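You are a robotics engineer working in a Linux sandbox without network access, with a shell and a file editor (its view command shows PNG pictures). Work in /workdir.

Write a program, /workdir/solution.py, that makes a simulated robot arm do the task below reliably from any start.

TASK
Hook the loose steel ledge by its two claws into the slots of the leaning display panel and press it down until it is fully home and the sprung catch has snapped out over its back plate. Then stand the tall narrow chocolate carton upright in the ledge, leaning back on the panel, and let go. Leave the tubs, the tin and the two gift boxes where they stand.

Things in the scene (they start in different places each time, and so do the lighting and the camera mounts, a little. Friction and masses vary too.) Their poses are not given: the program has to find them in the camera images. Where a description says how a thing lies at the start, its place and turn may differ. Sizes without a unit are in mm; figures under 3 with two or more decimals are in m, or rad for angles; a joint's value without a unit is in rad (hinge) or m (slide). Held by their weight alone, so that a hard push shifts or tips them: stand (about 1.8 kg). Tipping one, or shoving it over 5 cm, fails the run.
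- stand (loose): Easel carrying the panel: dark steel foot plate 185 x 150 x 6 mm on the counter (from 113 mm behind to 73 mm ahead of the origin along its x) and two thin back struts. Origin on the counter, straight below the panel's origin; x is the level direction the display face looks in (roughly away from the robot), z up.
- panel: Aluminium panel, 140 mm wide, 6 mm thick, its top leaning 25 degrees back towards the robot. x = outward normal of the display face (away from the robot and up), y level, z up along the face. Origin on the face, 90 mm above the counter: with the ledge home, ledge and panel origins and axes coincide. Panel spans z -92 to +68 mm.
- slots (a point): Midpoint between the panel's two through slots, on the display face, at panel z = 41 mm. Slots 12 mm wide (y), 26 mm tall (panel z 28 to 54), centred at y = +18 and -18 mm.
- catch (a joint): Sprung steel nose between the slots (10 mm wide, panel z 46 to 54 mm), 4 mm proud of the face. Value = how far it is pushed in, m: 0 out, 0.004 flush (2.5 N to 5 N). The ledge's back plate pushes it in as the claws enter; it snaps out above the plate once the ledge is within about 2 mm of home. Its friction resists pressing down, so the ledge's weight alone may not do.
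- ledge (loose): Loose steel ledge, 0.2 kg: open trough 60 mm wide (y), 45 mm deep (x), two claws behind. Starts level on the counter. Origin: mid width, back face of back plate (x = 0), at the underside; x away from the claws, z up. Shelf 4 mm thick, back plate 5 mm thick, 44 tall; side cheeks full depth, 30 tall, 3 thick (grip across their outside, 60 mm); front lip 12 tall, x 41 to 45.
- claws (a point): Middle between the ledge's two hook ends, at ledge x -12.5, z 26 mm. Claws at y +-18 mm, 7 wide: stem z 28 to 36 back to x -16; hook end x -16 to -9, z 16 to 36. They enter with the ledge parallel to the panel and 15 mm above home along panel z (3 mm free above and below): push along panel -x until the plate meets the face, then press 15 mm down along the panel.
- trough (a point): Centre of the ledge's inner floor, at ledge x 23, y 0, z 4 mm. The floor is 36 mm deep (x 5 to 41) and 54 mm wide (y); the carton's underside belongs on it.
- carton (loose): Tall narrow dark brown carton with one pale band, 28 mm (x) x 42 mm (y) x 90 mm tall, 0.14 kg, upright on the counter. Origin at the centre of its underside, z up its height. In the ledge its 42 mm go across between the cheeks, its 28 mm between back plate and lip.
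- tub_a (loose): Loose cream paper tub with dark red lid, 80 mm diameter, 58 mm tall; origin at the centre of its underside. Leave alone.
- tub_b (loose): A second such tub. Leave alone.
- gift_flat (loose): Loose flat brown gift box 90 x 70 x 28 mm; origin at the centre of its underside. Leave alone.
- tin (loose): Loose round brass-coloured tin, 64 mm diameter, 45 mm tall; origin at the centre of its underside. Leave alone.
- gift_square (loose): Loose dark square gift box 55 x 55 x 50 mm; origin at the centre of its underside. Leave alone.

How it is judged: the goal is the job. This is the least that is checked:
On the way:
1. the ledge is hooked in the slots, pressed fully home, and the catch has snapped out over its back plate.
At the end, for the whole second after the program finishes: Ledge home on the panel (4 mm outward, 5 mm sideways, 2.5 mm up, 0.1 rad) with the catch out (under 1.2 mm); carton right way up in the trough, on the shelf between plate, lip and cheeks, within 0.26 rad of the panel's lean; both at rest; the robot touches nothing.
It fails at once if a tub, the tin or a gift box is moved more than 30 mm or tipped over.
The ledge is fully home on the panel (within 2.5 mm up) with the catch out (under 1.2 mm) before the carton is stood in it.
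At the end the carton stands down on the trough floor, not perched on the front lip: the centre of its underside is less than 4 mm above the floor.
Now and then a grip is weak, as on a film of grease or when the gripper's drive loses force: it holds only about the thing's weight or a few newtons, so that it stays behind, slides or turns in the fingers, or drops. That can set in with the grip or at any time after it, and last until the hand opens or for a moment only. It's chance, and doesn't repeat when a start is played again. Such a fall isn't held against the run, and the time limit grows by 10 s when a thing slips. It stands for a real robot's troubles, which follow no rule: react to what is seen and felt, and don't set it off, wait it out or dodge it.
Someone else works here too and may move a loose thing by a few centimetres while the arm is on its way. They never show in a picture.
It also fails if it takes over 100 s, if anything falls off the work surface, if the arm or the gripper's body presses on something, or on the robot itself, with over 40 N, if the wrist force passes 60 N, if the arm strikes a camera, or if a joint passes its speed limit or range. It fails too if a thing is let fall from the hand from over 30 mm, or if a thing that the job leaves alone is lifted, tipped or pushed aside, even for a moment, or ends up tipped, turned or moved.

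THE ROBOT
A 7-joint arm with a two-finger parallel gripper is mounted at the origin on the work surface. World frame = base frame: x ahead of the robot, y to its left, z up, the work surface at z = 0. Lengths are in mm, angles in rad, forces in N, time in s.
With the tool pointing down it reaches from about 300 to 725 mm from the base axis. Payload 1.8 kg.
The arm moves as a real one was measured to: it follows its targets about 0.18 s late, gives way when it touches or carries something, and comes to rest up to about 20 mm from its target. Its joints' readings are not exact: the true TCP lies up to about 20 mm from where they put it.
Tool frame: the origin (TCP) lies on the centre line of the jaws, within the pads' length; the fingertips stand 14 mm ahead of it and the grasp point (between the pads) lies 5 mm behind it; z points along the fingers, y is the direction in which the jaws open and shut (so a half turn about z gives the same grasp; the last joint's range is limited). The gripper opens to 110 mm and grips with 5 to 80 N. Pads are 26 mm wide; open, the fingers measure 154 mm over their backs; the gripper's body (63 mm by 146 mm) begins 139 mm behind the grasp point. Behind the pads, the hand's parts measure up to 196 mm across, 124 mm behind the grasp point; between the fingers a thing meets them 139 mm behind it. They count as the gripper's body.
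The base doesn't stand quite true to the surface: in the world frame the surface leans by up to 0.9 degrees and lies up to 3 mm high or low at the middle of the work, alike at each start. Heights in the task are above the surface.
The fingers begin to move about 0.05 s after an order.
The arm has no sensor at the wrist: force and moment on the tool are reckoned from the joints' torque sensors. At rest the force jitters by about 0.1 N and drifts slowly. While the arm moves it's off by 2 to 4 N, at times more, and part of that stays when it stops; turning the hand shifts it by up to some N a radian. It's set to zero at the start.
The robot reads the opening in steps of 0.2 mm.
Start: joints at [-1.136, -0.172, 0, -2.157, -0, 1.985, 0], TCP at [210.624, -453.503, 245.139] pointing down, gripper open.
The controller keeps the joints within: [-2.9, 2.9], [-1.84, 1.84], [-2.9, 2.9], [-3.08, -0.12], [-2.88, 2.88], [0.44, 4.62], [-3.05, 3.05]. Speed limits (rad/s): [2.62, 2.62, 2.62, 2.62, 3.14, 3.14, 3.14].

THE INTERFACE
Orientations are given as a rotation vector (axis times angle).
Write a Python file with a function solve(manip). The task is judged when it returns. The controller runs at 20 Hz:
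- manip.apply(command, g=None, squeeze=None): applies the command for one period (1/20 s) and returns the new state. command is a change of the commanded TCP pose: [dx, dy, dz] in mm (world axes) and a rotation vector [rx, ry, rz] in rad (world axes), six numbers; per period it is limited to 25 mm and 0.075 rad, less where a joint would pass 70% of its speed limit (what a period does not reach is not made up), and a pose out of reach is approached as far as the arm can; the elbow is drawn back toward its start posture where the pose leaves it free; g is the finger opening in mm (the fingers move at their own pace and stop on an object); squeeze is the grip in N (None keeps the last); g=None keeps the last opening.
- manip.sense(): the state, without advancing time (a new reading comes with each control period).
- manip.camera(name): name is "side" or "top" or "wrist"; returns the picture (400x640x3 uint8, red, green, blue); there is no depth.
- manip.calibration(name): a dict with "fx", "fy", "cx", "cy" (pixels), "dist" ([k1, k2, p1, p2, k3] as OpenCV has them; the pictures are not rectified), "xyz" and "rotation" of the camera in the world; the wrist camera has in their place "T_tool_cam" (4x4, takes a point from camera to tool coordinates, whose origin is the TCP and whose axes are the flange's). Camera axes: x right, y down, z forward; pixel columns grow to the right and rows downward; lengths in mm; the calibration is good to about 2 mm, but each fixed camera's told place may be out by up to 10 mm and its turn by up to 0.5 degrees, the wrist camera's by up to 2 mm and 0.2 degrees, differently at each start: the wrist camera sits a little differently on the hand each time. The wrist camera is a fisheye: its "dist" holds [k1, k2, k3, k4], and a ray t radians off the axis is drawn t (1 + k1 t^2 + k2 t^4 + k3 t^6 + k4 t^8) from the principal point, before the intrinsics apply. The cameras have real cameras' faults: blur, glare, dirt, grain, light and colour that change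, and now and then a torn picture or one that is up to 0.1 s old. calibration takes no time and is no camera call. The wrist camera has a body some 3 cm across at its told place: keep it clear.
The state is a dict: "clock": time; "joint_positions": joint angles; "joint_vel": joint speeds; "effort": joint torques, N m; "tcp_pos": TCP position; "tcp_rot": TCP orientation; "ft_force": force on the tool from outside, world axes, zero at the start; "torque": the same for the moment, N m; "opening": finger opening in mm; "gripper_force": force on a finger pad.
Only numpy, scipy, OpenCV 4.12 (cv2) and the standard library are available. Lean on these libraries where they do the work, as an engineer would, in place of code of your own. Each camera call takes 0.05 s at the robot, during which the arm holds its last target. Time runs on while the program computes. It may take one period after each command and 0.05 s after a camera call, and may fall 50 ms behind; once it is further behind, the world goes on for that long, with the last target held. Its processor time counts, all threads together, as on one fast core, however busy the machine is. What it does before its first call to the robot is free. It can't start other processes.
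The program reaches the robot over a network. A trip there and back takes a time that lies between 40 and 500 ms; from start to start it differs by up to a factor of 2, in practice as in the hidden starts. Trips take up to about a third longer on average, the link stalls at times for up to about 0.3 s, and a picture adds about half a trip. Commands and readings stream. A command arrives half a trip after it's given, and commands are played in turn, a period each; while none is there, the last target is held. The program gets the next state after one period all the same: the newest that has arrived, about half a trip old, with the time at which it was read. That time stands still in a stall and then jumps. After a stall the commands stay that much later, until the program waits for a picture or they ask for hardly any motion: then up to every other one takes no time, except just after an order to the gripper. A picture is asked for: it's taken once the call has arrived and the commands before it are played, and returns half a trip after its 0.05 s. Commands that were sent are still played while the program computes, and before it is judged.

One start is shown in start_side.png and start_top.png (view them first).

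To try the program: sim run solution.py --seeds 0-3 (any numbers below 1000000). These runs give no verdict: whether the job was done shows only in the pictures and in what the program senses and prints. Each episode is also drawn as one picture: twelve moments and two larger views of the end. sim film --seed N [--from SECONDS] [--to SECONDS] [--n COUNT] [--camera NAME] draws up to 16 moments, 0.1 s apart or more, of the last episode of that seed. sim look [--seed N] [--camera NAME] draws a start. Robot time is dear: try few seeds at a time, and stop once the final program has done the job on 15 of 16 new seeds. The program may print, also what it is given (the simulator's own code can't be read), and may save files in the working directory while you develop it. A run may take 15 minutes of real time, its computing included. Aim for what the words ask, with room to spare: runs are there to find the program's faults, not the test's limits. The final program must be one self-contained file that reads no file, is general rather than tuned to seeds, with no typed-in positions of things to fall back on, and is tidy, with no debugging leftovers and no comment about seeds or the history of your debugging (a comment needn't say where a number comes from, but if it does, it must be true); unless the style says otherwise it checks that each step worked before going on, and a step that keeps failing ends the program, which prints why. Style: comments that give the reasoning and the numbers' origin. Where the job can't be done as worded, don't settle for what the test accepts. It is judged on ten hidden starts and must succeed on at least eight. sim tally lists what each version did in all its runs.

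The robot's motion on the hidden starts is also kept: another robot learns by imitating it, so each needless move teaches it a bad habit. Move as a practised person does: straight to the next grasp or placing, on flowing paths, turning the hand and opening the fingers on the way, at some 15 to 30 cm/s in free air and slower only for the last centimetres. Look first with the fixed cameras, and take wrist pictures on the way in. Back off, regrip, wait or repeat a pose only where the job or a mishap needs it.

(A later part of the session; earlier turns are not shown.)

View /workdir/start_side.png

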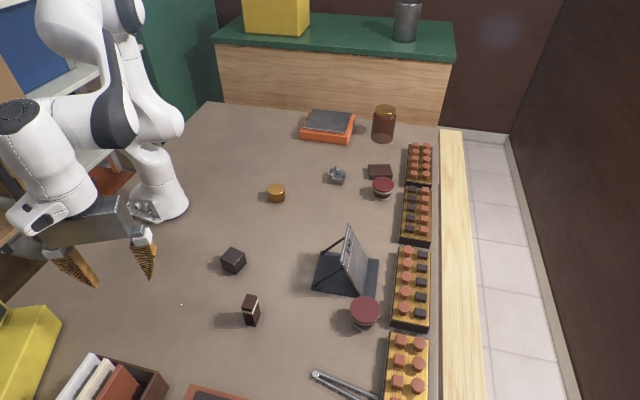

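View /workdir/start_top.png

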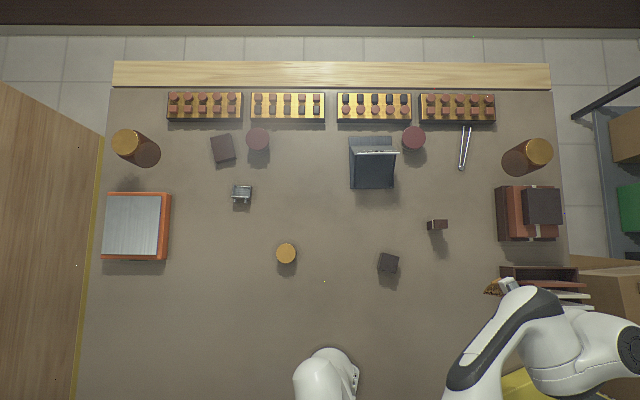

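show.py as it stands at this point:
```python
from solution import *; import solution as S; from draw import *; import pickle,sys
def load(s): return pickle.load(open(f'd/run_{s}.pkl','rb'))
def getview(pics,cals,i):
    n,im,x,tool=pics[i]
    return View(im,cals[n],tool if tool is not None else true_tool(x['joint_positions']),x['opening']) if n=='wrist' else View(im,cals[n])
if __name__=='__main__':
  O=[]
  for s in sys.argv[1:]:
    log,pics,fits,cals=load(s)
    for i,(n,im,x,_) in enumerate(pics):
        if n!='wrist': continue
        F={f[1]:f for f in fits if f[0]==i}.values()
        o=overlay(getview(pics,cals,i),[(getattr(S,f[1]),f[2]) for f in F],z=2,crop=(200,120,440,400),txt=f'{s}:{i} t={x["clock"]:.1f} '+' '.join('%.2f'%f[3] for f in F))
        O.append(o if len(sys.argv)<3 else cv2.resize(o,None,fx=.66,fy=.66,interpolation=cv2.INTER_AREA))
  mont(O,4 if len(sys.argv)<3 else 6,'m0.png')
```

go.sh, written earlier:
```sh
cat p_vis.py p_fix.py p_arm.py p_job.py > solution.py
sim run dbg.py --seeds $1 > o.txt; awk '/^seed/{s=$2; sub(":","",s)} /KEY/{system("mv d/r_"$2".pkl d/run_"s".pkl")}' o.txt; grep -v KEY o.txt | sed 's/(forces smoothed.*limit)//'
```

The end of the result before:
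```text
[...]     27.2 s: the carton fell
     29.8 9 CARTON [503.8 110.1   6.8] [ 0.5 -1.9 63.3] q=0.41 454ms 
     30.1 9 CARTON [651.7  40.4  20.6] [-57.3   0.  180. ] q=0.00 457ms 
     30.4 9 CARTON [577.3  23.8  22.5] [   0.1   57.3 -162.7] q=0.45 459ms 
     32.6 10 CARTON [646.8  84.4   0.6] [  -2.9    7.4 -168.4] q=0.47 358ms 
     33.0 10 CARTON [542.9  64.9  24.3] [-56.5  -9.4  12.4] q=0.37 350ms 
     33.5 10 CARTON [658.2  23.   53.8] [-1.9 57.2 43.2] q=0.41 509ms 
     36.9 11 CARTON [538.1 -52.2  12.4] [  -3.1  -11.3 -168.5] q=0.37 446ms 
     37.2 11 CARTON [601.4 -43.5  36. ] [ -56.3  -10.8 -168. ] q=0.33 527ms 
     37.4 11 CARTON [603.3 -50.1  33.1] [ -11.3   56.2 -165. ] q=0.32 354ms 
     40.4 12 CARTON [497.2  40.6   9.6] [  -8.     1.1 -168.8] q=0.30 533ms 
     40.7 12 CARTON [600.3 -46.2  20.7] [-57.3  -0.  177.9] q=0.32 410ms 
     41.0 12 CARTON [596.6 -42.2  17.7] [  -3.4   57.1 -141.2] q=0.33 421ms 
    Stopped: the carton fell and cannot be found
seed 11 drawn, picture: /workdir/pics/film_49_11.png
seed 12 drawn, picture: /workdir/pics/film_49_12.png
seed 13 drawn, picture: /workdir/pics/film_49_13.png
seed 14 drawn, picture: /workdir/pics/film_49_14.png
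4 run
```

```bash
cd /workdir; python3 - <<'E'
from show import *
np.set_printoptions(precision=2,suppress=True,linewidth=200)
O=[]
for s,ii in (11,(3,4,6,7)),(12,(7,8,10,11)),(13,(6,7,15,18)),(14,(8,9,10,11)):
    log,pics,fits,cals=load(s)
    for i in ii:
        f=max([f for f in fits if f[0]==i],key=lambda f:f[3])
        O.append(cv2.resize(overlay(getview(pics,cals,i),[(getattr(S,f[1]),f[2])],z=2,crop=(120,0,520,340),txt=f'{s}:{i} {f[3]:.2f}'),None,fx=.6,fy=.6,interpolation=cv2.INTER_AREA))
mont(O,4,'m0.png')
lim=np.array([2.62]*4+[3.14]*3)
for f in 'old/run_2','old/run_4','old/run_5','run_11','run_12','run_13','run_14':
    log=pickle.load(open(f'd/{f}.pkl','rb'))[0]; last=-9
    for l in log:
        r=np.abs(l['st']['joint_vel'])/lim
        if r.max()>.52 and l['st']['clock']>last+1: last=l['st']['clock']; print(f,'%.1f'%last,l['fn'],r,l['st']['joint_positions'])
E
```

View /workdir/m0.png

```text
Traceback (most recent call last):
  File "<stdin>", line 5, in <module>
  File "/workdir/show.py", line 2, in load
    def load(s): return pickle.load(open(f'd/run_{s}.pkl','rb'))
                                    ~~~~^^^^^^^^^^^^^^^^^^^^^^^
FileNotFoundError: [Errno 2] No such file or directory: 'd/run_11.pkl'
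```

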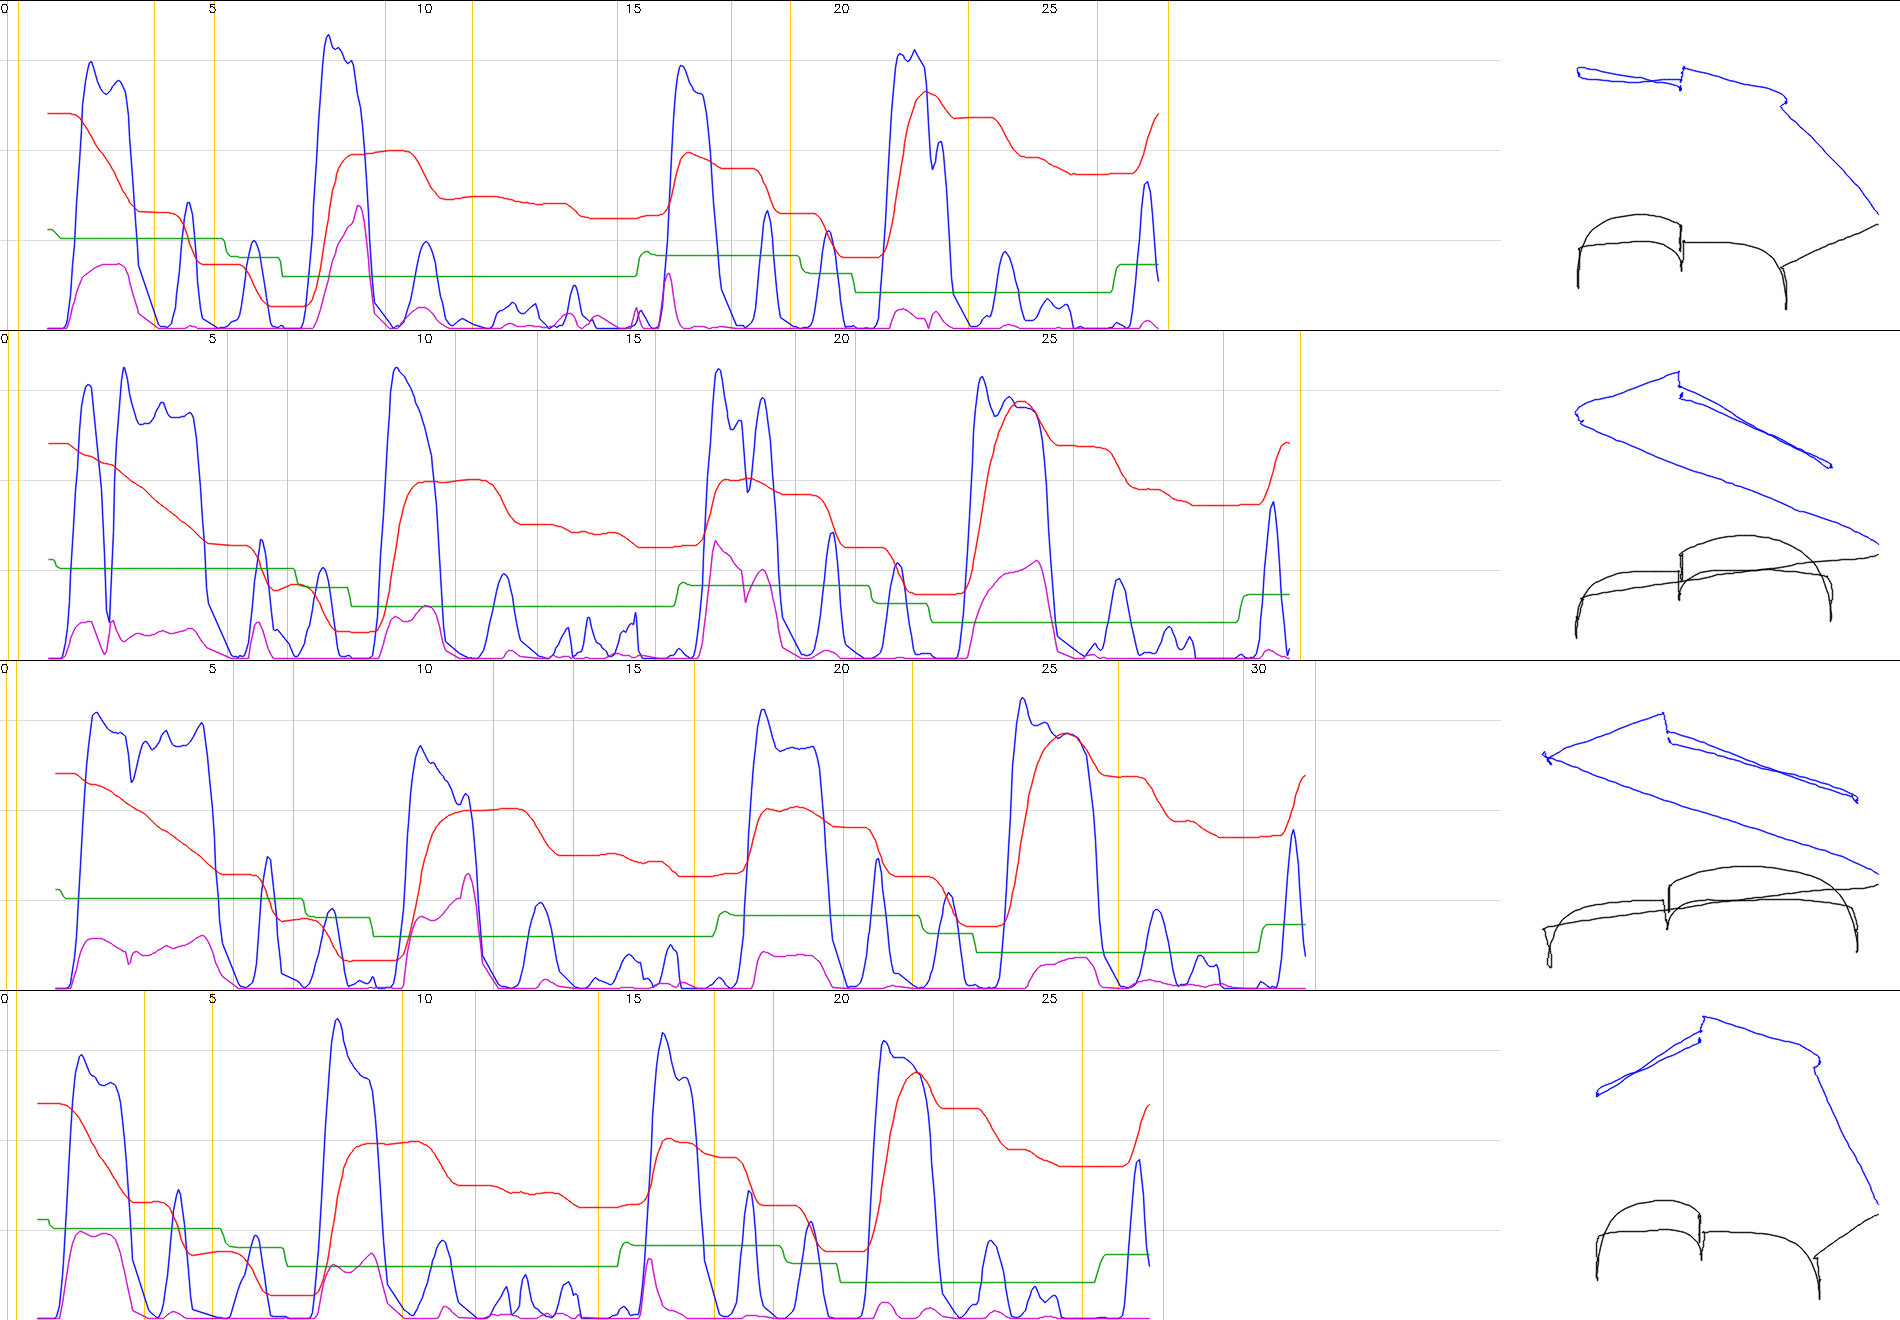

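```bash
cd /workdir && ls && cat p_arm.py p_job.py
```

```bash
cd /workdir && cat p_vis.py p_fix.py
```

```bash
cd /workdir && cat dbg.py go.sh inject.json tr.py pl.py show.py show2.py; sim tally
```

```text
cal.py
cal2.py
cal3.py
d
dbg.py
draw.py
geo.py
go.sh
ident.py
ident2.py
inject.json
kin.py
m0.png
m1.png
mont.py
o.txt
p_arm.py
p_fix.py
p_job.py
p_vis.py
pics
pl.py
probe0.py
probe1.py
show.py
show2.py
solution.py
start_side.png
start_top.png
t1.py
t2.py
t3.py
t4.py
t5.py
t6.py
t7.py
t8.py
tr.py
v2.py
vis.py
# ---------------------------------------------------------------- the arm

PERIOD = 0.05
DOWN = pose(turn=(np.pi, 0, 0))
START = pose((210.624, -453.503, 245.139), -1.136 * UP) @ DOWN   # the commanded TCP at the start
ALL, NONE = np.eye(3), np.zeros((3, 3))
SAG = 7.0            # the empty arm rests about this far below its target (measured 4 to 12 mm)
DELAY = 7            # periods from a command to its reading, as measured: the arm's lag and one trip
PICTURE_AGE = 0.11   # s by which a picture precedes the reading that comes with it, as measured
SPEED = 260.0        # mm/s in free air
TURN_RATE = 1.35     # rad/s, under the 1.5 that a command may ask
TWIST_RANGE = 2.95   # the last joint ends at 3.05

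# The arm's links (a, d, alpha: Franka's published values, which reproduce the TCP readings), and the
# errors of the joints' readings, fitted so that wrist pictures of a thing agree from pose to pose.
LINKS = [pose((a, 0, 0), (alpha * np.pi / 2, 0, 0)) @ pose((0, 0, d)) for a, d, alpha in
         ((0, 333, 0), (0, 0, -1), (0, 316, 1), (82.5, 0, 1), (-82.5, 384, -1), (0, 0, 1), (88, 0, 1))]
JOINT_ERRORS = np.array([0, 2, 4, 1.5, 16.5, -18, 2]) / 1000
WRIST_TO_TCP = pose((0, 0, 334.3))


def true_tool(joints):
    T = SAME
    for link, angle in zip(LINKS, joints + JOINT_ERRORS):
        T = T @ link @ pose(turn=angle * UP)
    return T @ WRIST_TO_TCP


def azimuth(T):
    return np.arctan2(T[1, 3], T[0, 3])


def twist(tool):
    """The hand's yaw against the arm's direction: about minus the last joint's angle."""
    return wrap(heading(tool @ DOWN) - azimuth(tool))


def path(start, goal, controls=(), speed=SPEED, ease=0.35, clear=0.0):
    """One pose a period along a spline drawn toward the control points.

    The hand turns on the way, once it has gone `clear` mm, and always through twist 0, not round the back.
    """
    points = np.array([start[:3, 3], *controls, goal[:3, 3]])
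    degree = min(3, len(points) - 1)
    knots = np.r_[[0] * degree, np.linspace(0, 1, len(points) - degree + 1), [1] * degree]
    curve = BSpline(knots, points, degree)(np.linspace(0, 1, 200))
    run = np.r_[0, np.cumsum(np.linalg.norm(np.diff(curve, axis=0), axis=1) + 1e-9)]
    yaws = [azimuth(T) + twist(T) for T in (start, goal)]
    first, last = (rot(-yaw * UP) @ T[:3, :3] for yaw, T in zip(yaws, (start, goal)))
    tilt = rotvec(last @ first.T)
    share = np.interp(run, (min(clear, run[-1] / 3), run[-1]), (0, 1))
    angle = np.hypot(yaws[1] - yaws[0], np.linalg.norm(tilt))
    clock = np.r_[0, np.cumsum(np.maximum(np.diff(run) / speed, np.diff(share) * angle / TURN_RATE))]
    # The fastest allowed pace, smoothed by a bell: gentle starts, and ends that creep in.
    bell = np.hanning(int(ease * (1 + min(clock[-1], 1)) / PERIOD) + 2)[1:-1]
    ticks = np.linspace(0, clock[-1], int(np.ceil(clock[-1] / PERIOD)) + 1)
    gone, done = (np.cumsum(np.convolve(np.diff(np.interp(ticks, clock, y)), bell / bell.sum())) for y in (run, share))
    poses = []
    for s, u in zip(gone, done):
        T = pose([np.interp(s, run, axis) for axis in curve.T], np.interp(u, (0, 1), yaws) * UP)
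        T[:3, :3] = T[:3, :3] @ rot(u * tilt) @ first
        poses.append(T)
    return poses


class Arm:
    """Follows a reference pose. A slowly learnt offset makes up for sag and joint friction."""

    def __init__(self, manip):
        self.manip = manip
        self.cals = {name: manip.calibration(name) for name in ("top", "side", "wrist")}
        self.states = []
        self.read(manip.sense())
        self.sent = START.copy()
        self.sag, self.offset, self.nudge = SAG, np.zeros(3), np.zeros(3)
        self.ref = pose(-SAG * UP) @ START @ self.to_true
        self.refs = [self.ref] * (DELAY + 4)
        self.point = np.zeros(3)                 # the point in the tool frame that is to follow exactly

    def read(self, state):
        self.fresh = not self.states or state["clock"] > self.state["clock"]
        self.state, self.opening = state, state["opening"]
        if self.fresh:
            self.states = self.states[-3:] + [state]
            self.tool = true_tool(state["joint_positions"])
            self.to_true = inv(pose(state["tcp_pos"], state["tcp_rot"])) @ self.tool

    @property
    def force(self):
        return np.mean([state["ft_force"] for state in self.states], axis=0)

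    @property
    def speed(self):
        old = self.states[-3:][0]
        return np.linalg.norm(self.state["tcp_pos"] - old["tcp_pos"]) / max(self.state["clock"] - old["clock"], 0.01)

    @property
    def miss(self):
        return carry(self.ref, self.point) - carry(self.tool, self.point)

    def step(self, ref=None, g=None, squeeze=None, free=ALL):
        """One period. `free` projects on the directions in which the hand touches nothing."""
        self.ref = self.ref if ref is None else ref
        target = pose(self.sag * UP + self.offset + self.nudge) @ self.ref @ inv(self.to_true)
        shift, turn = target[:3, 3] - self.sent[:3, 3], rotvec(target[:3, :3] @ self.sent[:3, :3].T)
        shift /= max(1, np.linalg.norm(shift) / 24)
        turn /= max(1, np.linalg.norm(turn) / 0.074)
        self.sent[:3, 3] += shift
        self.sent[:3, :3] = rot(turn) @ self.sent[:3, :3]
        self.read(self.manip.apply(np.r_[shift, turn], g, squeeze))
        self.refs = self.refs[1:] + [self.ref]
        if self.fresh:
            self.correct(free)

    def correct(self, free):
        due = np.mean([carry(T, self.point) for T in self.refs[:7]], axis=0)
        error = due - carry(self.tool, self.point)
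        # Along a moving reference the error is mostly lag, and in fast moves it says little at all.
        travel = self.refs[-1][:3, 3] - self.refs[0][:3, 3]
        length = np.linalg.norm(travel)
        error -= travel * (error @ travel) / (length ** 2 + 3 ** 2)
        calm = 1 / (1 + (length / 40) ** 2)
        # Small errors get twice the gain, to cross the 3 mm or so that joint friction swallows.
        error = calm * free @ (np.clip(error, -4, 4) + np.clip(error, -1, 1))
        self.nudge += 0.4 * (0.4 * error - self.nudge)
        # What friction asked for at one place is forgotten on the way to the next.
        self.offset = np.clip((self.offset + 1.4 * PERIOD * error) * (1 - 0.06 * (1 - calm) ** 3), -12, 12)

    def follow(self, poses, g=None, stop=None, free=ALL):
        """Play a path. Returns False if `stop` cut it short."""
        for T in poses:
            self.step(T, g, free=free)
            if stop and stop():
                return False
        return True

    def move(self, goal, controls=(), speed=SPEED, ease=0.35, **how):
        return self.follow(path(self.ref, goal, controls, speed, ease), **how)

    def settle(self, within, axes=ALL, limit=1.5):
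        """Hold until the followed point has arrived, as seen along the given axes."""
        for _ in range(int(limit / PERIOD)):
            if (np.abs(axes @ self.miss) < within).all() and self.speed < 8 * np.max(within):
                return
            self.step()

    def press(self, direction, distance, lead, speed=35, arrived=None, free=NONE):
        """Go up to `distance` along the direction, never aiming more than `lead` ahead of the hand.

        The arm yields some 1.5 mm per newton, so the lead bounds the force however late the readings are.
        Returns when `arrived` says so or the hand has come to rest against something.
        """
        start, gone, waited = self.ref, 0.0, 0
        for count in range(1, 100):
            reached = direction @ (carry(self.tool, self.point) - carry(start, self.point))
            further = min(gone + speed * PERIOD * min(1, count / 3), distance, max(gone, reached + lead))
            waited = waited + self.fresh if further - gone < 0.3 else 0
            gone = further
            self.step(pose(gone * direction) @ start, free=free)
            if (arrived and arrived(gone)) or (waited >= DELAY and self.speed < 4):
                return

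    def close(self, squeeze):
        for count in range(25):
            self.step(g=0, squeeze=squeeze, free=NONE)
            if count > 3 and self.state["gripper_force"] > 0 and np.ptp([s["opening"] for s in self.states[-2:]]) < 1:
                return

    def release(self, opening):
        """Stop pressing, so that the arm does not spring on, and open the fingers."""
        self.move(pose(-self.miss) @ self.ref, speed=150, ease=0.1, free=NONE)
        for _ in range(20):
            self.step(g=opening, free=NONE)
            if self.state["gripper_force"] < 1 and self.opening > opening - 20:
                break
        self.sag = SAG

    def look(self, name="wrist"):
        before = self.state
        image = self.manip.camera(name)
        self.read(self.manip.sense())
        self.refs = self.refs[4:] + [self.ref] * 4       # some four periods have passed with the target held
        if name != "wrist":
            return View(image, self.cals[name])
        joints = self.state["joint_positions"]
        if self.fresh:
            motion = CubicHermiteSpline(*([s[key] for s in (before, self.state)]
                                          for key in ("clock", "joint_positions", "joint_vel")))
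            joints = motion(max(before["clock"], self.state["clock"] - PICTURE_AGE))
        return View(image, self.cals[name], true_tool(joints), self.opening)


# ---------------------------------------------------------------- the job

class Failure(Exception):
    """A step has kept failing."""


class Mishap(Exception):
    """A step went wrong in a way that taking hold afresh may mend."""


@dataclass
class Thing:
    name: str
    shape: Shape
    handle: tuple        # where the TCP goes, in the thing's frame
    widths: dict         # width across each of its axes that can be gripped; the job needs y (1)
    squeeze: float
    sag: float           # how far its weight lowers the arm
    rests: tuple         # turns that lay it on its other stable faces
    at: np.ndarray = None
    origin: np.ndarray = None      # where it was first picked up, so a place known to be free
    tumbled: bool = False


# Priors for the fits: standard deviations of shift and turn in the thing's own axes.
STANDING = (20, 20, 5, 0.012, 0.012, 0.2)
ANYHOW = (10, 10, 6, 0.08, 0.08, 0.1)
STAND_FREE = (20, 20, 4, 0.01, 0.01, 0.2)
STAND_KNOWN = (2, 2, 1.5, 0.005, 0.005, 0.01)
HELD = (2.5, 2, 1, 0.012, 0.008, 0.03)     # tight in depth and pitch, which one picture confuses

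CLAWS = (-12.5, 0, 26)
ENTRY = 15.0         # the claws enter this far above home
HOVER = 75.0         # the look before a grasp is from this high: the fingertips clear the 58 mm tubs
HALF_TURN = pose(turn=np.pi * UP)
TRIES = 4


def strain(tool, panel):
    """How awkward a hand pose is: 0 if easy, 1 for each centimetre or so of trouble."""
    wrist = carry(tool, (0, 0, -334))
    stretch = np.linalg.norm(wrist - (0, 0, 333)) - 715      # the stated reach, less a margin
    cramp = 340 - np.hypot(*wrist[:2])
    body = carry(inv(panel) @ tool, np.vstack([box((-30, 30), (-95, 0, 95), (-130, -210)), [(95, 0, -208)]]))
    near = 15 - np.linalg.norm(body - np.clip(body, (-6, -70, -92), (0, 70, 68)), axis=1).min()
    behind = ((body[:, 0] < -6) & (np.abs(body[:, 1]) < 80) & (body[:, 2] < 68) & (body[:, 0] > -110)).any()
    return (max(stretch, 0) + max(cramp, 0) + max(near, 0)) / 10 + 10 * behind + 5 * max(abs(twist(tool)) - TWIST_RANGE, 0)


def slant(held):
    """Turn of a held thing about the jaw axis; 0 when the fingers point straight down it."""
    return np.arctan2(held[0, 2], -held[2, 2])


def usable(held):
    """Held across its y, camera on its front side, and the hand not leaning into the panel."""
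    return held[1, 1] < -0.9 and -0.3 < slant(held) < 0.12


class Job:
    def __init__(self, manip):
        self.arm = Arm(manip)
        # The ledge is gripped near its centre of mass (x 14), as far back as leaves the 26 mm pads
        # clear of the panel. The carton is gripped high enough for the fingertips to stay out of the trough.
        self.ledge = Thing("ledge", LEDGE, (20, 0, 20), {1: 60}, 50, 4, ((0, -0.785, 0), (0, 1.571, 0), (0, -2.805, 0)))
        self.carton = Thing("carton", CARTON, (0, 0, 68), {1: 42, 0: 28}, 30, 3, ((0, 1.571, 0), (1.571, 0, 0)))
        self.stand = None
        self.display = STAND         # the stand, later with the ledge on it
        self.floor = 4.0             # the counter's height as the wrist camera measures it
        self.held = None             # the held thing in the tool frame
        self.gripped = None          # the same as it was at the grasp or after a slip: the prior for later fits
        self.width = 0.0             # the opening with the thing in the fingers
        self.seat = 0.0              # how far sideways the hooked ledge sits

    @property
    def panel(self):
        return self.stand @ PANEL

    def on_panel(self):
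        """Where the held thing is in the panel's frame."""
        return (inv(self.panel) @ self.arm.tool @ self.held)[:3, 3]

    def at_panel(self, x, z):
        """The hand pose that puts the held thing there, square to the panel."""
        return self.panel @ pose((x, self.seat, z)) @ inv(self.held)

    def lost(self):
        return self.arm.opening < self.width - 6

    def weak(self, thing):
        return max(state["gripper_force"] for state in self.arm.states[-2:]) < 0.5 * thing.squeeze

    # ------------------------------------------------------------ looking

    def survey(self):
        """Rough places from the fixed cameras. True finds scored at least 2.7, 1.2 and 2.2 in practice."""
        best = [(None, 0.0)] * 3
        for _ in range(3):
            top, side = self.arm.look("top"), self.arm.look("side")
            for i, (find, sure) in enumerate(((find_ledge, 2.6), (find_stand, 1.15), (find_carton, 2.15))):
                if best[i][1] < 1:
                    T, score = find(top, side)
                    best[i] = max(best[i], (T, score / sure), key=lambda item: item[1])
            if min(score for _, score in best) >= 1:
                break
        if min(score for _, score in best) < 0.7:
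            raise Failure("the fixed cameras do not show the ledge, the stand and the carton")
        self.ledge.at, self.stand, self.carton.at = (pose(self.floor * UP) @ T for T, _ in best)

    def sight(self, thing):
        """Find a loose thing in a wrist picture, near where it is thought to be."""
        fits = []
        for reach, turn in ((55, 0.4), (75, 3.1)):
            view = self.arm.look()
            T, quality = locate(view, thing.shape, turned(thing.shape, thing.at, span(turn, 0.1)), grid(reach, 2.5),
< truncated lines 348-436 >
...es = path(self.arm.ref, goal, controls, clear=30 * len(lift))
            lowest = np.array([carry(T, (0, 0, below)) for T in poses])
            gaps = [np.linalg.norm(carry(T, lowest) - np.clip(carry(T, lowest), low, high), axis=1)
                    for T, low, high in obstacles]
            if all(gap.min() >= min(45, 0.9 * gap[0], 0.8 * gap[-1]) for gap in gaps):
                break
        return self.arm.follow(poses, **how)

    def choose_grip(self, thing):
        """The hand pose in the thing's frame, and the width gripped.

        The fingers point down the thing's height as nearly as reach allows, which for a thing
        that stands is straight down. Of equal grips, the one that turns the hand least is taken.
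        """
        options = []
        for axis, width in thing.widths.items():
            for side in (-1, 1):
                jaw = side * thing.at[:3, axis]
                if abs(jaw[2]) > 0.45:
                    continue
                yaw = np.arctan2(jaw[0], -jaw[1])
                for lean in span(0.525, 0.0875):
                    tool = pose(carry(thing.at, thing.handle), yaw * UP) @ pose(turn=(0, lean, 0)) @ DOWN
                    # The pads' lowest corner stays 4 mm above the counter.
                    tool[2, 3] = max(tool[2, 3], self.floor + 4 + 14 * np.cos(lean) + 13 * abs(np.sin(lean)))
                    held = inv(tool) @ thing.at
                    # Grips that need a regrasp cost more, and so do those that would tip the camera to the counter.
                    regrasp = axis != 1 or (thing is self.ledge and side == 1)
                    cost = (abs(slant(held)) + 0.3 * abs(lean) + 0.1 * strain(tool, self.panel)
                            + 0.02 * abs(azimuth(tool) + twist(tool) - heading(self.stand))
                            + 0.6 * regrasp + 1.0 * (slant(held) < -0.6))
                    options.append((cost, inv(held), width))
        if not options:
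            raise Failure(f"the {thing.name} lies so that it cannot be gripped")
        return min(options, key=lambda option: option[0])[1:]

    def grasp(self, thing):
        """Come in above the thing, look, and close on it."""
        arm = self.arm
        arm.point = np.zeros(3)
        grip, width = self.choose_grip(thing)

        def hand(back):
            tool = thing.at @ grip @ pose((0, 0, -back))
            # Beyond the last joint's range the closing pads square the thing.
            return tool @ pose(turn=(twist(tool) - np.clip(twist(tool), -TWIST_RANGE, TWIST_RANGE)) * UP)

        self.travel(hand(HOVER), g=width + 45)
        for _ in range(TRIES):
            arm.settle(7)
            was = thing.at
            self.sight(thing)
            if thing is self.carton and thing.at[:3, 1] @ was[:3, 1] < 0:
                thing.at = thing.at @ HALF_TURN      # the carton looks the same either way round
            if np.linalg.norm(rotvec(inv(was) @ thing.at)) > 0.5:
                grip, width = self.choose_grip(thing)
            # The way down can take up this much; for more, go over the thing and look again.
            off = inv(arm.ref) @ hand(HOVER)
            if np.linalg.norm(off[:2, 3]) < 28 and np.linalg.norm(rotvec(off)) < 0.35:
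                break
            arm.move(hand(HOVER), speed=160)
        # Moving, the force reads up to 4 N off; 10 N means that a finger has landed on something.
        unloaded, along = arm.force, hand(0)[:3, 2]
        arrived = arm.move(hand(0), [hand(0.85 * HOVER)[:3, 3], hand(0.5 * HOVER)[:3, 3]], speed=120, g=width + 22,
                           stop=lambda: (unloaded - arm.force) @ along > 10)
        if arrived:
            arm.settle(3.5, limit=0.8)
        if not arrived or arm.miss @ along > 7:
            arm.move(hand(HOVER), speed=150)
            raise Mishap(f"a finger landed on something beside the {thing.name}")
        arm.close(thing.squeeze)
        if abs(arm.opening - width + 2) > 6:       # the pads give about 2 mm
            arm.release(width + 30)
            arm.move(hand(HOVER), speed=150)
            raise Mishap(f"the fingers missed the {thing.name}")
        self.width, arm.sag = arm.opening, SAG + thing.sag
        self.held = inv(arm.tool) @ thing.at
        self.held[1, 3] -= carry(self.held, thing.handle)[1]
        if thing is self.carton and self.held[1, 1] > 0:
            self.held = self.held @ HALF_TURN
        self.gripped = self.held
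        if thing.origin is None:
            thing.origin = carry(thing.at, thing.shape.centre) * (1, 1, 0)
            if thing is self.ledge:
                self.floor = self.stand[2, 3] = self.carton.at[2, 3] = (self.floor + thing.at[2, 3]) / 2

    def bring(self, thing, goal, wary=True):
        """Carry the held thing to a hand pose, watching the fingers.

        If `wary`, a grip that goes weak early on is given up while the counter is still near.
        """
        arm, start = self.arm, self.arm.tool
        below = carry(self.held, np.vstack(thing.shape.corners))[:, 2].max()

        def early():
            return np.linalg.norm((arm.tool - start)[:3, 3]) < 75

        arrived = self.travel(goal, below, stop=lambda: self.lost() or (wary and early() and self.weak(thing)))
        if arrived:
            arm.settle(8)
        if self.lost():
            if not early():      # otherwise it has simply stayed behind
                thing.at = arm.tool @ self.held
            raise Mishap(f"the {thing.name} slipped out of the fingers")
        if not arrived:
            raise Mishap(f"the grip on the {thing.name} has gone weak")

    def set_down(self, thing):
        """Stand the held thing on the counter, to take it afresh. The hand leans up to 63 degrees for that."""
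        arm = self.arm
        arm.point = np.zeros(3)
        corners = np.vstack(thing.shape.corners)
        spots = [t.origin for t in (self.ledge, self.carton) if t is thing or self.display is not STAND]

        def hand(spot, yaw, height):
            tool = pose(spot, yaw * UP) @ pose(turn=(0, -np.clip(slant(self.held), -0.6, 1.1), 0)) @ DOWN
            placed = carry(tool @ self.held, corners)
            return pose(np.r_[spot[:2] - placed[:, :2].mean(0), self.floor + height - placed[:, 2].min()]) @ tool

        def cost(choice):
            tool = hand(*choice, 0)
            return (strain(tool, self.panel) + abs(twist(tool) * slant(self.held))
                    + 0.3 * abs(twist(tool) - twist(arm.ref)) + np.linalg.norm((tool - arm.ref)[:2, 3]) / 500)

        spot, yaw = min(itertools.product(spots, span(np.pi, 0.2)), key=cost)
        self.bring(thing, hand(spot, yaw, 55), wary=False)
        self.in_hand(arm.look(), thing)
        arm.move(hand(spot, yaw, 12), speed=120)
        arm.settle(5)
        arm.press(-UP, 30, 12)
        thing.at = arm.tool @ self.held
        arm.release(self.width + 30)
        self.held = None
        arm.move(arm.ref @ pose((0, 0, -60)), speed=160)
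        thing.tumbled = thing.at[2, 2] < 0.96
        if not thing.tumbled:
            thing.at = pose(self.floor * UP) @ upright(thing.shape, carry(thing.at, thing.shape.centre), heading(thing.at))

    # ------------------------------------------------------------ the two steps

    def enter(self):
        """Put the claws through the slots, until the back plate has met the face."""
        arm, ledge = self.arm, self.ledge
        # From here the slots show past the claws, and the fixed cameras' error cannot bring a collision.
        self.bring(ledge, self.at_panel(68, 52))
        self.check_both(ledge, known=False)
        for lower in (0, -2, 2):
            if not usable(self.held):
                raise Mishap("the ledge has turned in the fingers")
            if self.weak(ledge):
                raise Mishap("the grip is too weak to push the catch in")
            # The last stretch runs the way of the push, so the joints' friction is already taken up.
            arm.point = carry(self.held, CLAWS)
            arm.move(self.at_panel(26, ENTRY), [self.at_panel(max(0.8 * self.on_panel()[0], 26), ENTRY)[:3, 3]], speed=90)
            for _ in range(TRIES):
                arm.settle(np.array([4, 2, 2.5]), self.panel[:3, :3].T)
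                was = self.panel
                self.check_both(ledge)
                off = np.linalg.norm(self.on_panel()[1:] - (0, ENTRY)) + np.linalg.norm((self.panel - was)[:3, 3]) / 4
                if off < 5:
                    break
                arm.move(self.at_panel(26, ENTRY), speed=60)
            axes = self.panel[:3, :3].T
            arm.move(self.at_panel(22, ENTRY + lower), speed=40, ease=0.15)
            arm.settle(np.array([8, 1.0, 1.2]), axes)       # of the 2.5 and 3 mm that the slots allow
            # 14 mm of lead overcome the catch's 5 N and stay well short of shifting the stand.
            arm.press(-axes[0], 32, 14, 35, lambda gone: gone > 28 and self.on_panel()[0] < 5, axes[1:].T @ axes[1:])
            if self.on_panel()[0] < 8:
                return
            _, slipped = self.check_both(ledge)
            arm.move(self.at_panel(28, ENTRY), speed=80, free=NONE)
            if slipped:
                raise Mishap("the ledge slid in the fingers")
        raise Mishap("the claws do not enter the slots")

    def hook(self):
        arm, ledge = self.arm, self.ledge
        if np.linalg.norm(self.on_panel() - (0, 0, 7)) > 14:
            self.enter()
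        else:
            arm.point = carry(self.held, CLAWS)
            arm.press(-self.panel[:3, 0], 14, 14, arrived=lambda gone: gone > 13)
        for lead in (26, 32):
            # Down the face, easing off the push as the hooks take over, since it only adds friction.
            # The first lead gives about 15 N.
            arm.press(self.panel[:3, :3] @ (0.12, 0, -0.99), 18 + lead, lead, 60,
                      lambda gone: gone > 12 + lead and arm.speed < 4)
            view, slipped = self.check_both(ledge)
            x, y, z = self.on_panel()
            # Glare can hide the catch; a ledge that sits at home after the harder press passes without it.
            if x < 4.5 and abs(y) < 5 and z < 3.5 and (catch_out(view, self.panel) or (lead > 30 and z < 1)):
                self.seat = y
                self.display = STAND.joined(LEDGE, PANEL @ pose((0, y, 0)))
                arm.release(86)
                return
            if slipped or x > 8:
                break
            arm.move(pose(-arm.miss - 14 * self.panel[:3, 0]) @ arm.ref, speed=80, ease=0.15, free=NONE)
        if x < 8 and z < 19:
            # With its claws in the slots the ledge stays where it is while the fingers take a new hold.
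            arm.release(86)
            self.held = None
            raise Mishap("the ledge is hooked but not home")
        arm.move(pose(45 * self.panel[:3, 0] - arm.miss) @ arm.ref, speed=80, free=NONE)
        raise Mishap("the ledge is not hooked")

    def place(self):
        arm, carton = self.arm, self.carton
        self.bring(carton, self.at_panel(46, 62))
        self.check_both(carton)
        if not usable(self.held):
            raise Mishap("the carton has turned in the fingers")
        axes = self.panel[:3, :3].T
        arm.point = self.held[:3, 3].copy()
        # Against the back plate the carton's centre is at x 19; there it is 8 mm clear of the lip.
        arm.move(self.at_panel(21, 21), [self.at_panel(30, 34)[:3, 3]], speed=80)
        arm.settle(np.array([3, 3, 6]), axes)
        arm.press(-axes[2], 30, 13, free=axes[:2].T @ axes[:2])
        self.check_both(carton)
        if not self.in_trough(carton.at):
            arm.move(self.at_panel(46, 62), [carry(arm.tool, (0, 0, -30))], speed=100)
            raise Mishap("the carton does not go down into the trough")
        arm.release(72)
        self.held = None
        arm.move(pose(axes.T @ (15, 0, 65)) @ arm.ref, speed=200)
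        arm.settle(12)
        placed, others = carton.at, [(self.display, self.stand)]
        starts = [placed @ pose(turn=(0, angle, 0)) for angle in span(0.3, 0.05)]
        for _ in range(3):
            view = arm.look()
            carton.at, quality = track(view, CARTON, placed, (3, 3, 1.5, 0.02, 0.05, 0.05),
                                       lambda: locate(view, CARTON, starts, grid(10, 2), HELD, others), others)
            if quality > POOR_FIT and self.in_trough(carton.at):
                return
        carton.tumbled = quality < POOR_FIT
        raise Mishap("the carton has not stayed in the trough")

    def in_trough(self, T):
        """Floor at z 4, lip top at z 12; the bounds leave room for the 2 mm or so of the fit's error."""
        local = inv(self.panel) @ T
        x, y, z = local[:3, 3]
        return 14 < x < 30 and abs(y - self.seat) < 9 and z < 8 and local[2, 2] > np.cos(0.24)

    def do(self, thing, step):
        """Take the thing and do the step with it, mending what goes wrong."""
        for _ in range(TRIES + 1):
            try:
                if self.held is not None:
                    self.set_down(thing)
                if thing.tumbled:
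                    self.search(thing)
                self.grasp(thing)
                if not usable(self.held):
                    raise Mishap(f"the {thing.name} has to be stood up first")
                thing.tumbled = False
                step()
                self.held = None
                return
            except Mishap as mishap:
                print(f"{self.arm.state['clock']:.1f} s: {mishap}")
                if self.held is not None and self.lost():
                    self.held, self.arm.sag = None, SAG
                    thing.tumbled |= carry(thing.at, np.vstack(thing.shape.corners))[:, 2].min() > self.floor + 15
        if self.held is not None:
            self.set_down(thing)
        raise Failure(f"the step with the {thing.name} keeps going wrong")

    def run(self):
        self.survey()
        self.do(self.ledge, self.hook)
        self.do(self.carton, self.place)


def catch_out(view, panel):
    """Whether the catch stands out over the back plate.

    Flush or out, it shows as a dark patch where the plane x = 4 has z 54 to 61. Only when
    it is out do the patch's sharp sides carry on down, along the nose's front at z 46 to 54.
    """
    across = span(7.5, 0.5)

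    def sides(heights):
        spots = view.project(carry(panel, box((4,), across, heights))).reshape(len(across), -1, 2)
        profile = pick(view.tones, spots).mean(1)
        steep = np.linalg.norm(profile[2:] - profile[:-2], axis=1)
        return steep[:9].max() + steep[-9:].max() - 2 * np.median(steep)

    # The ratio was 0.2 to 0.6 with the catch out and 0.03 with it flush.
    return sides(np.arange(49, 52.6, 0.5)) > 0.12 * sides(np.arange(55.5, 59.6, 0.5))


def solve(manip):
    try:
        Job(manip).run()
    except Failure as reason:
        print("Stopped:", reason)
    else:
        print("Done: the ledge is home and the carton stands in it.")
```

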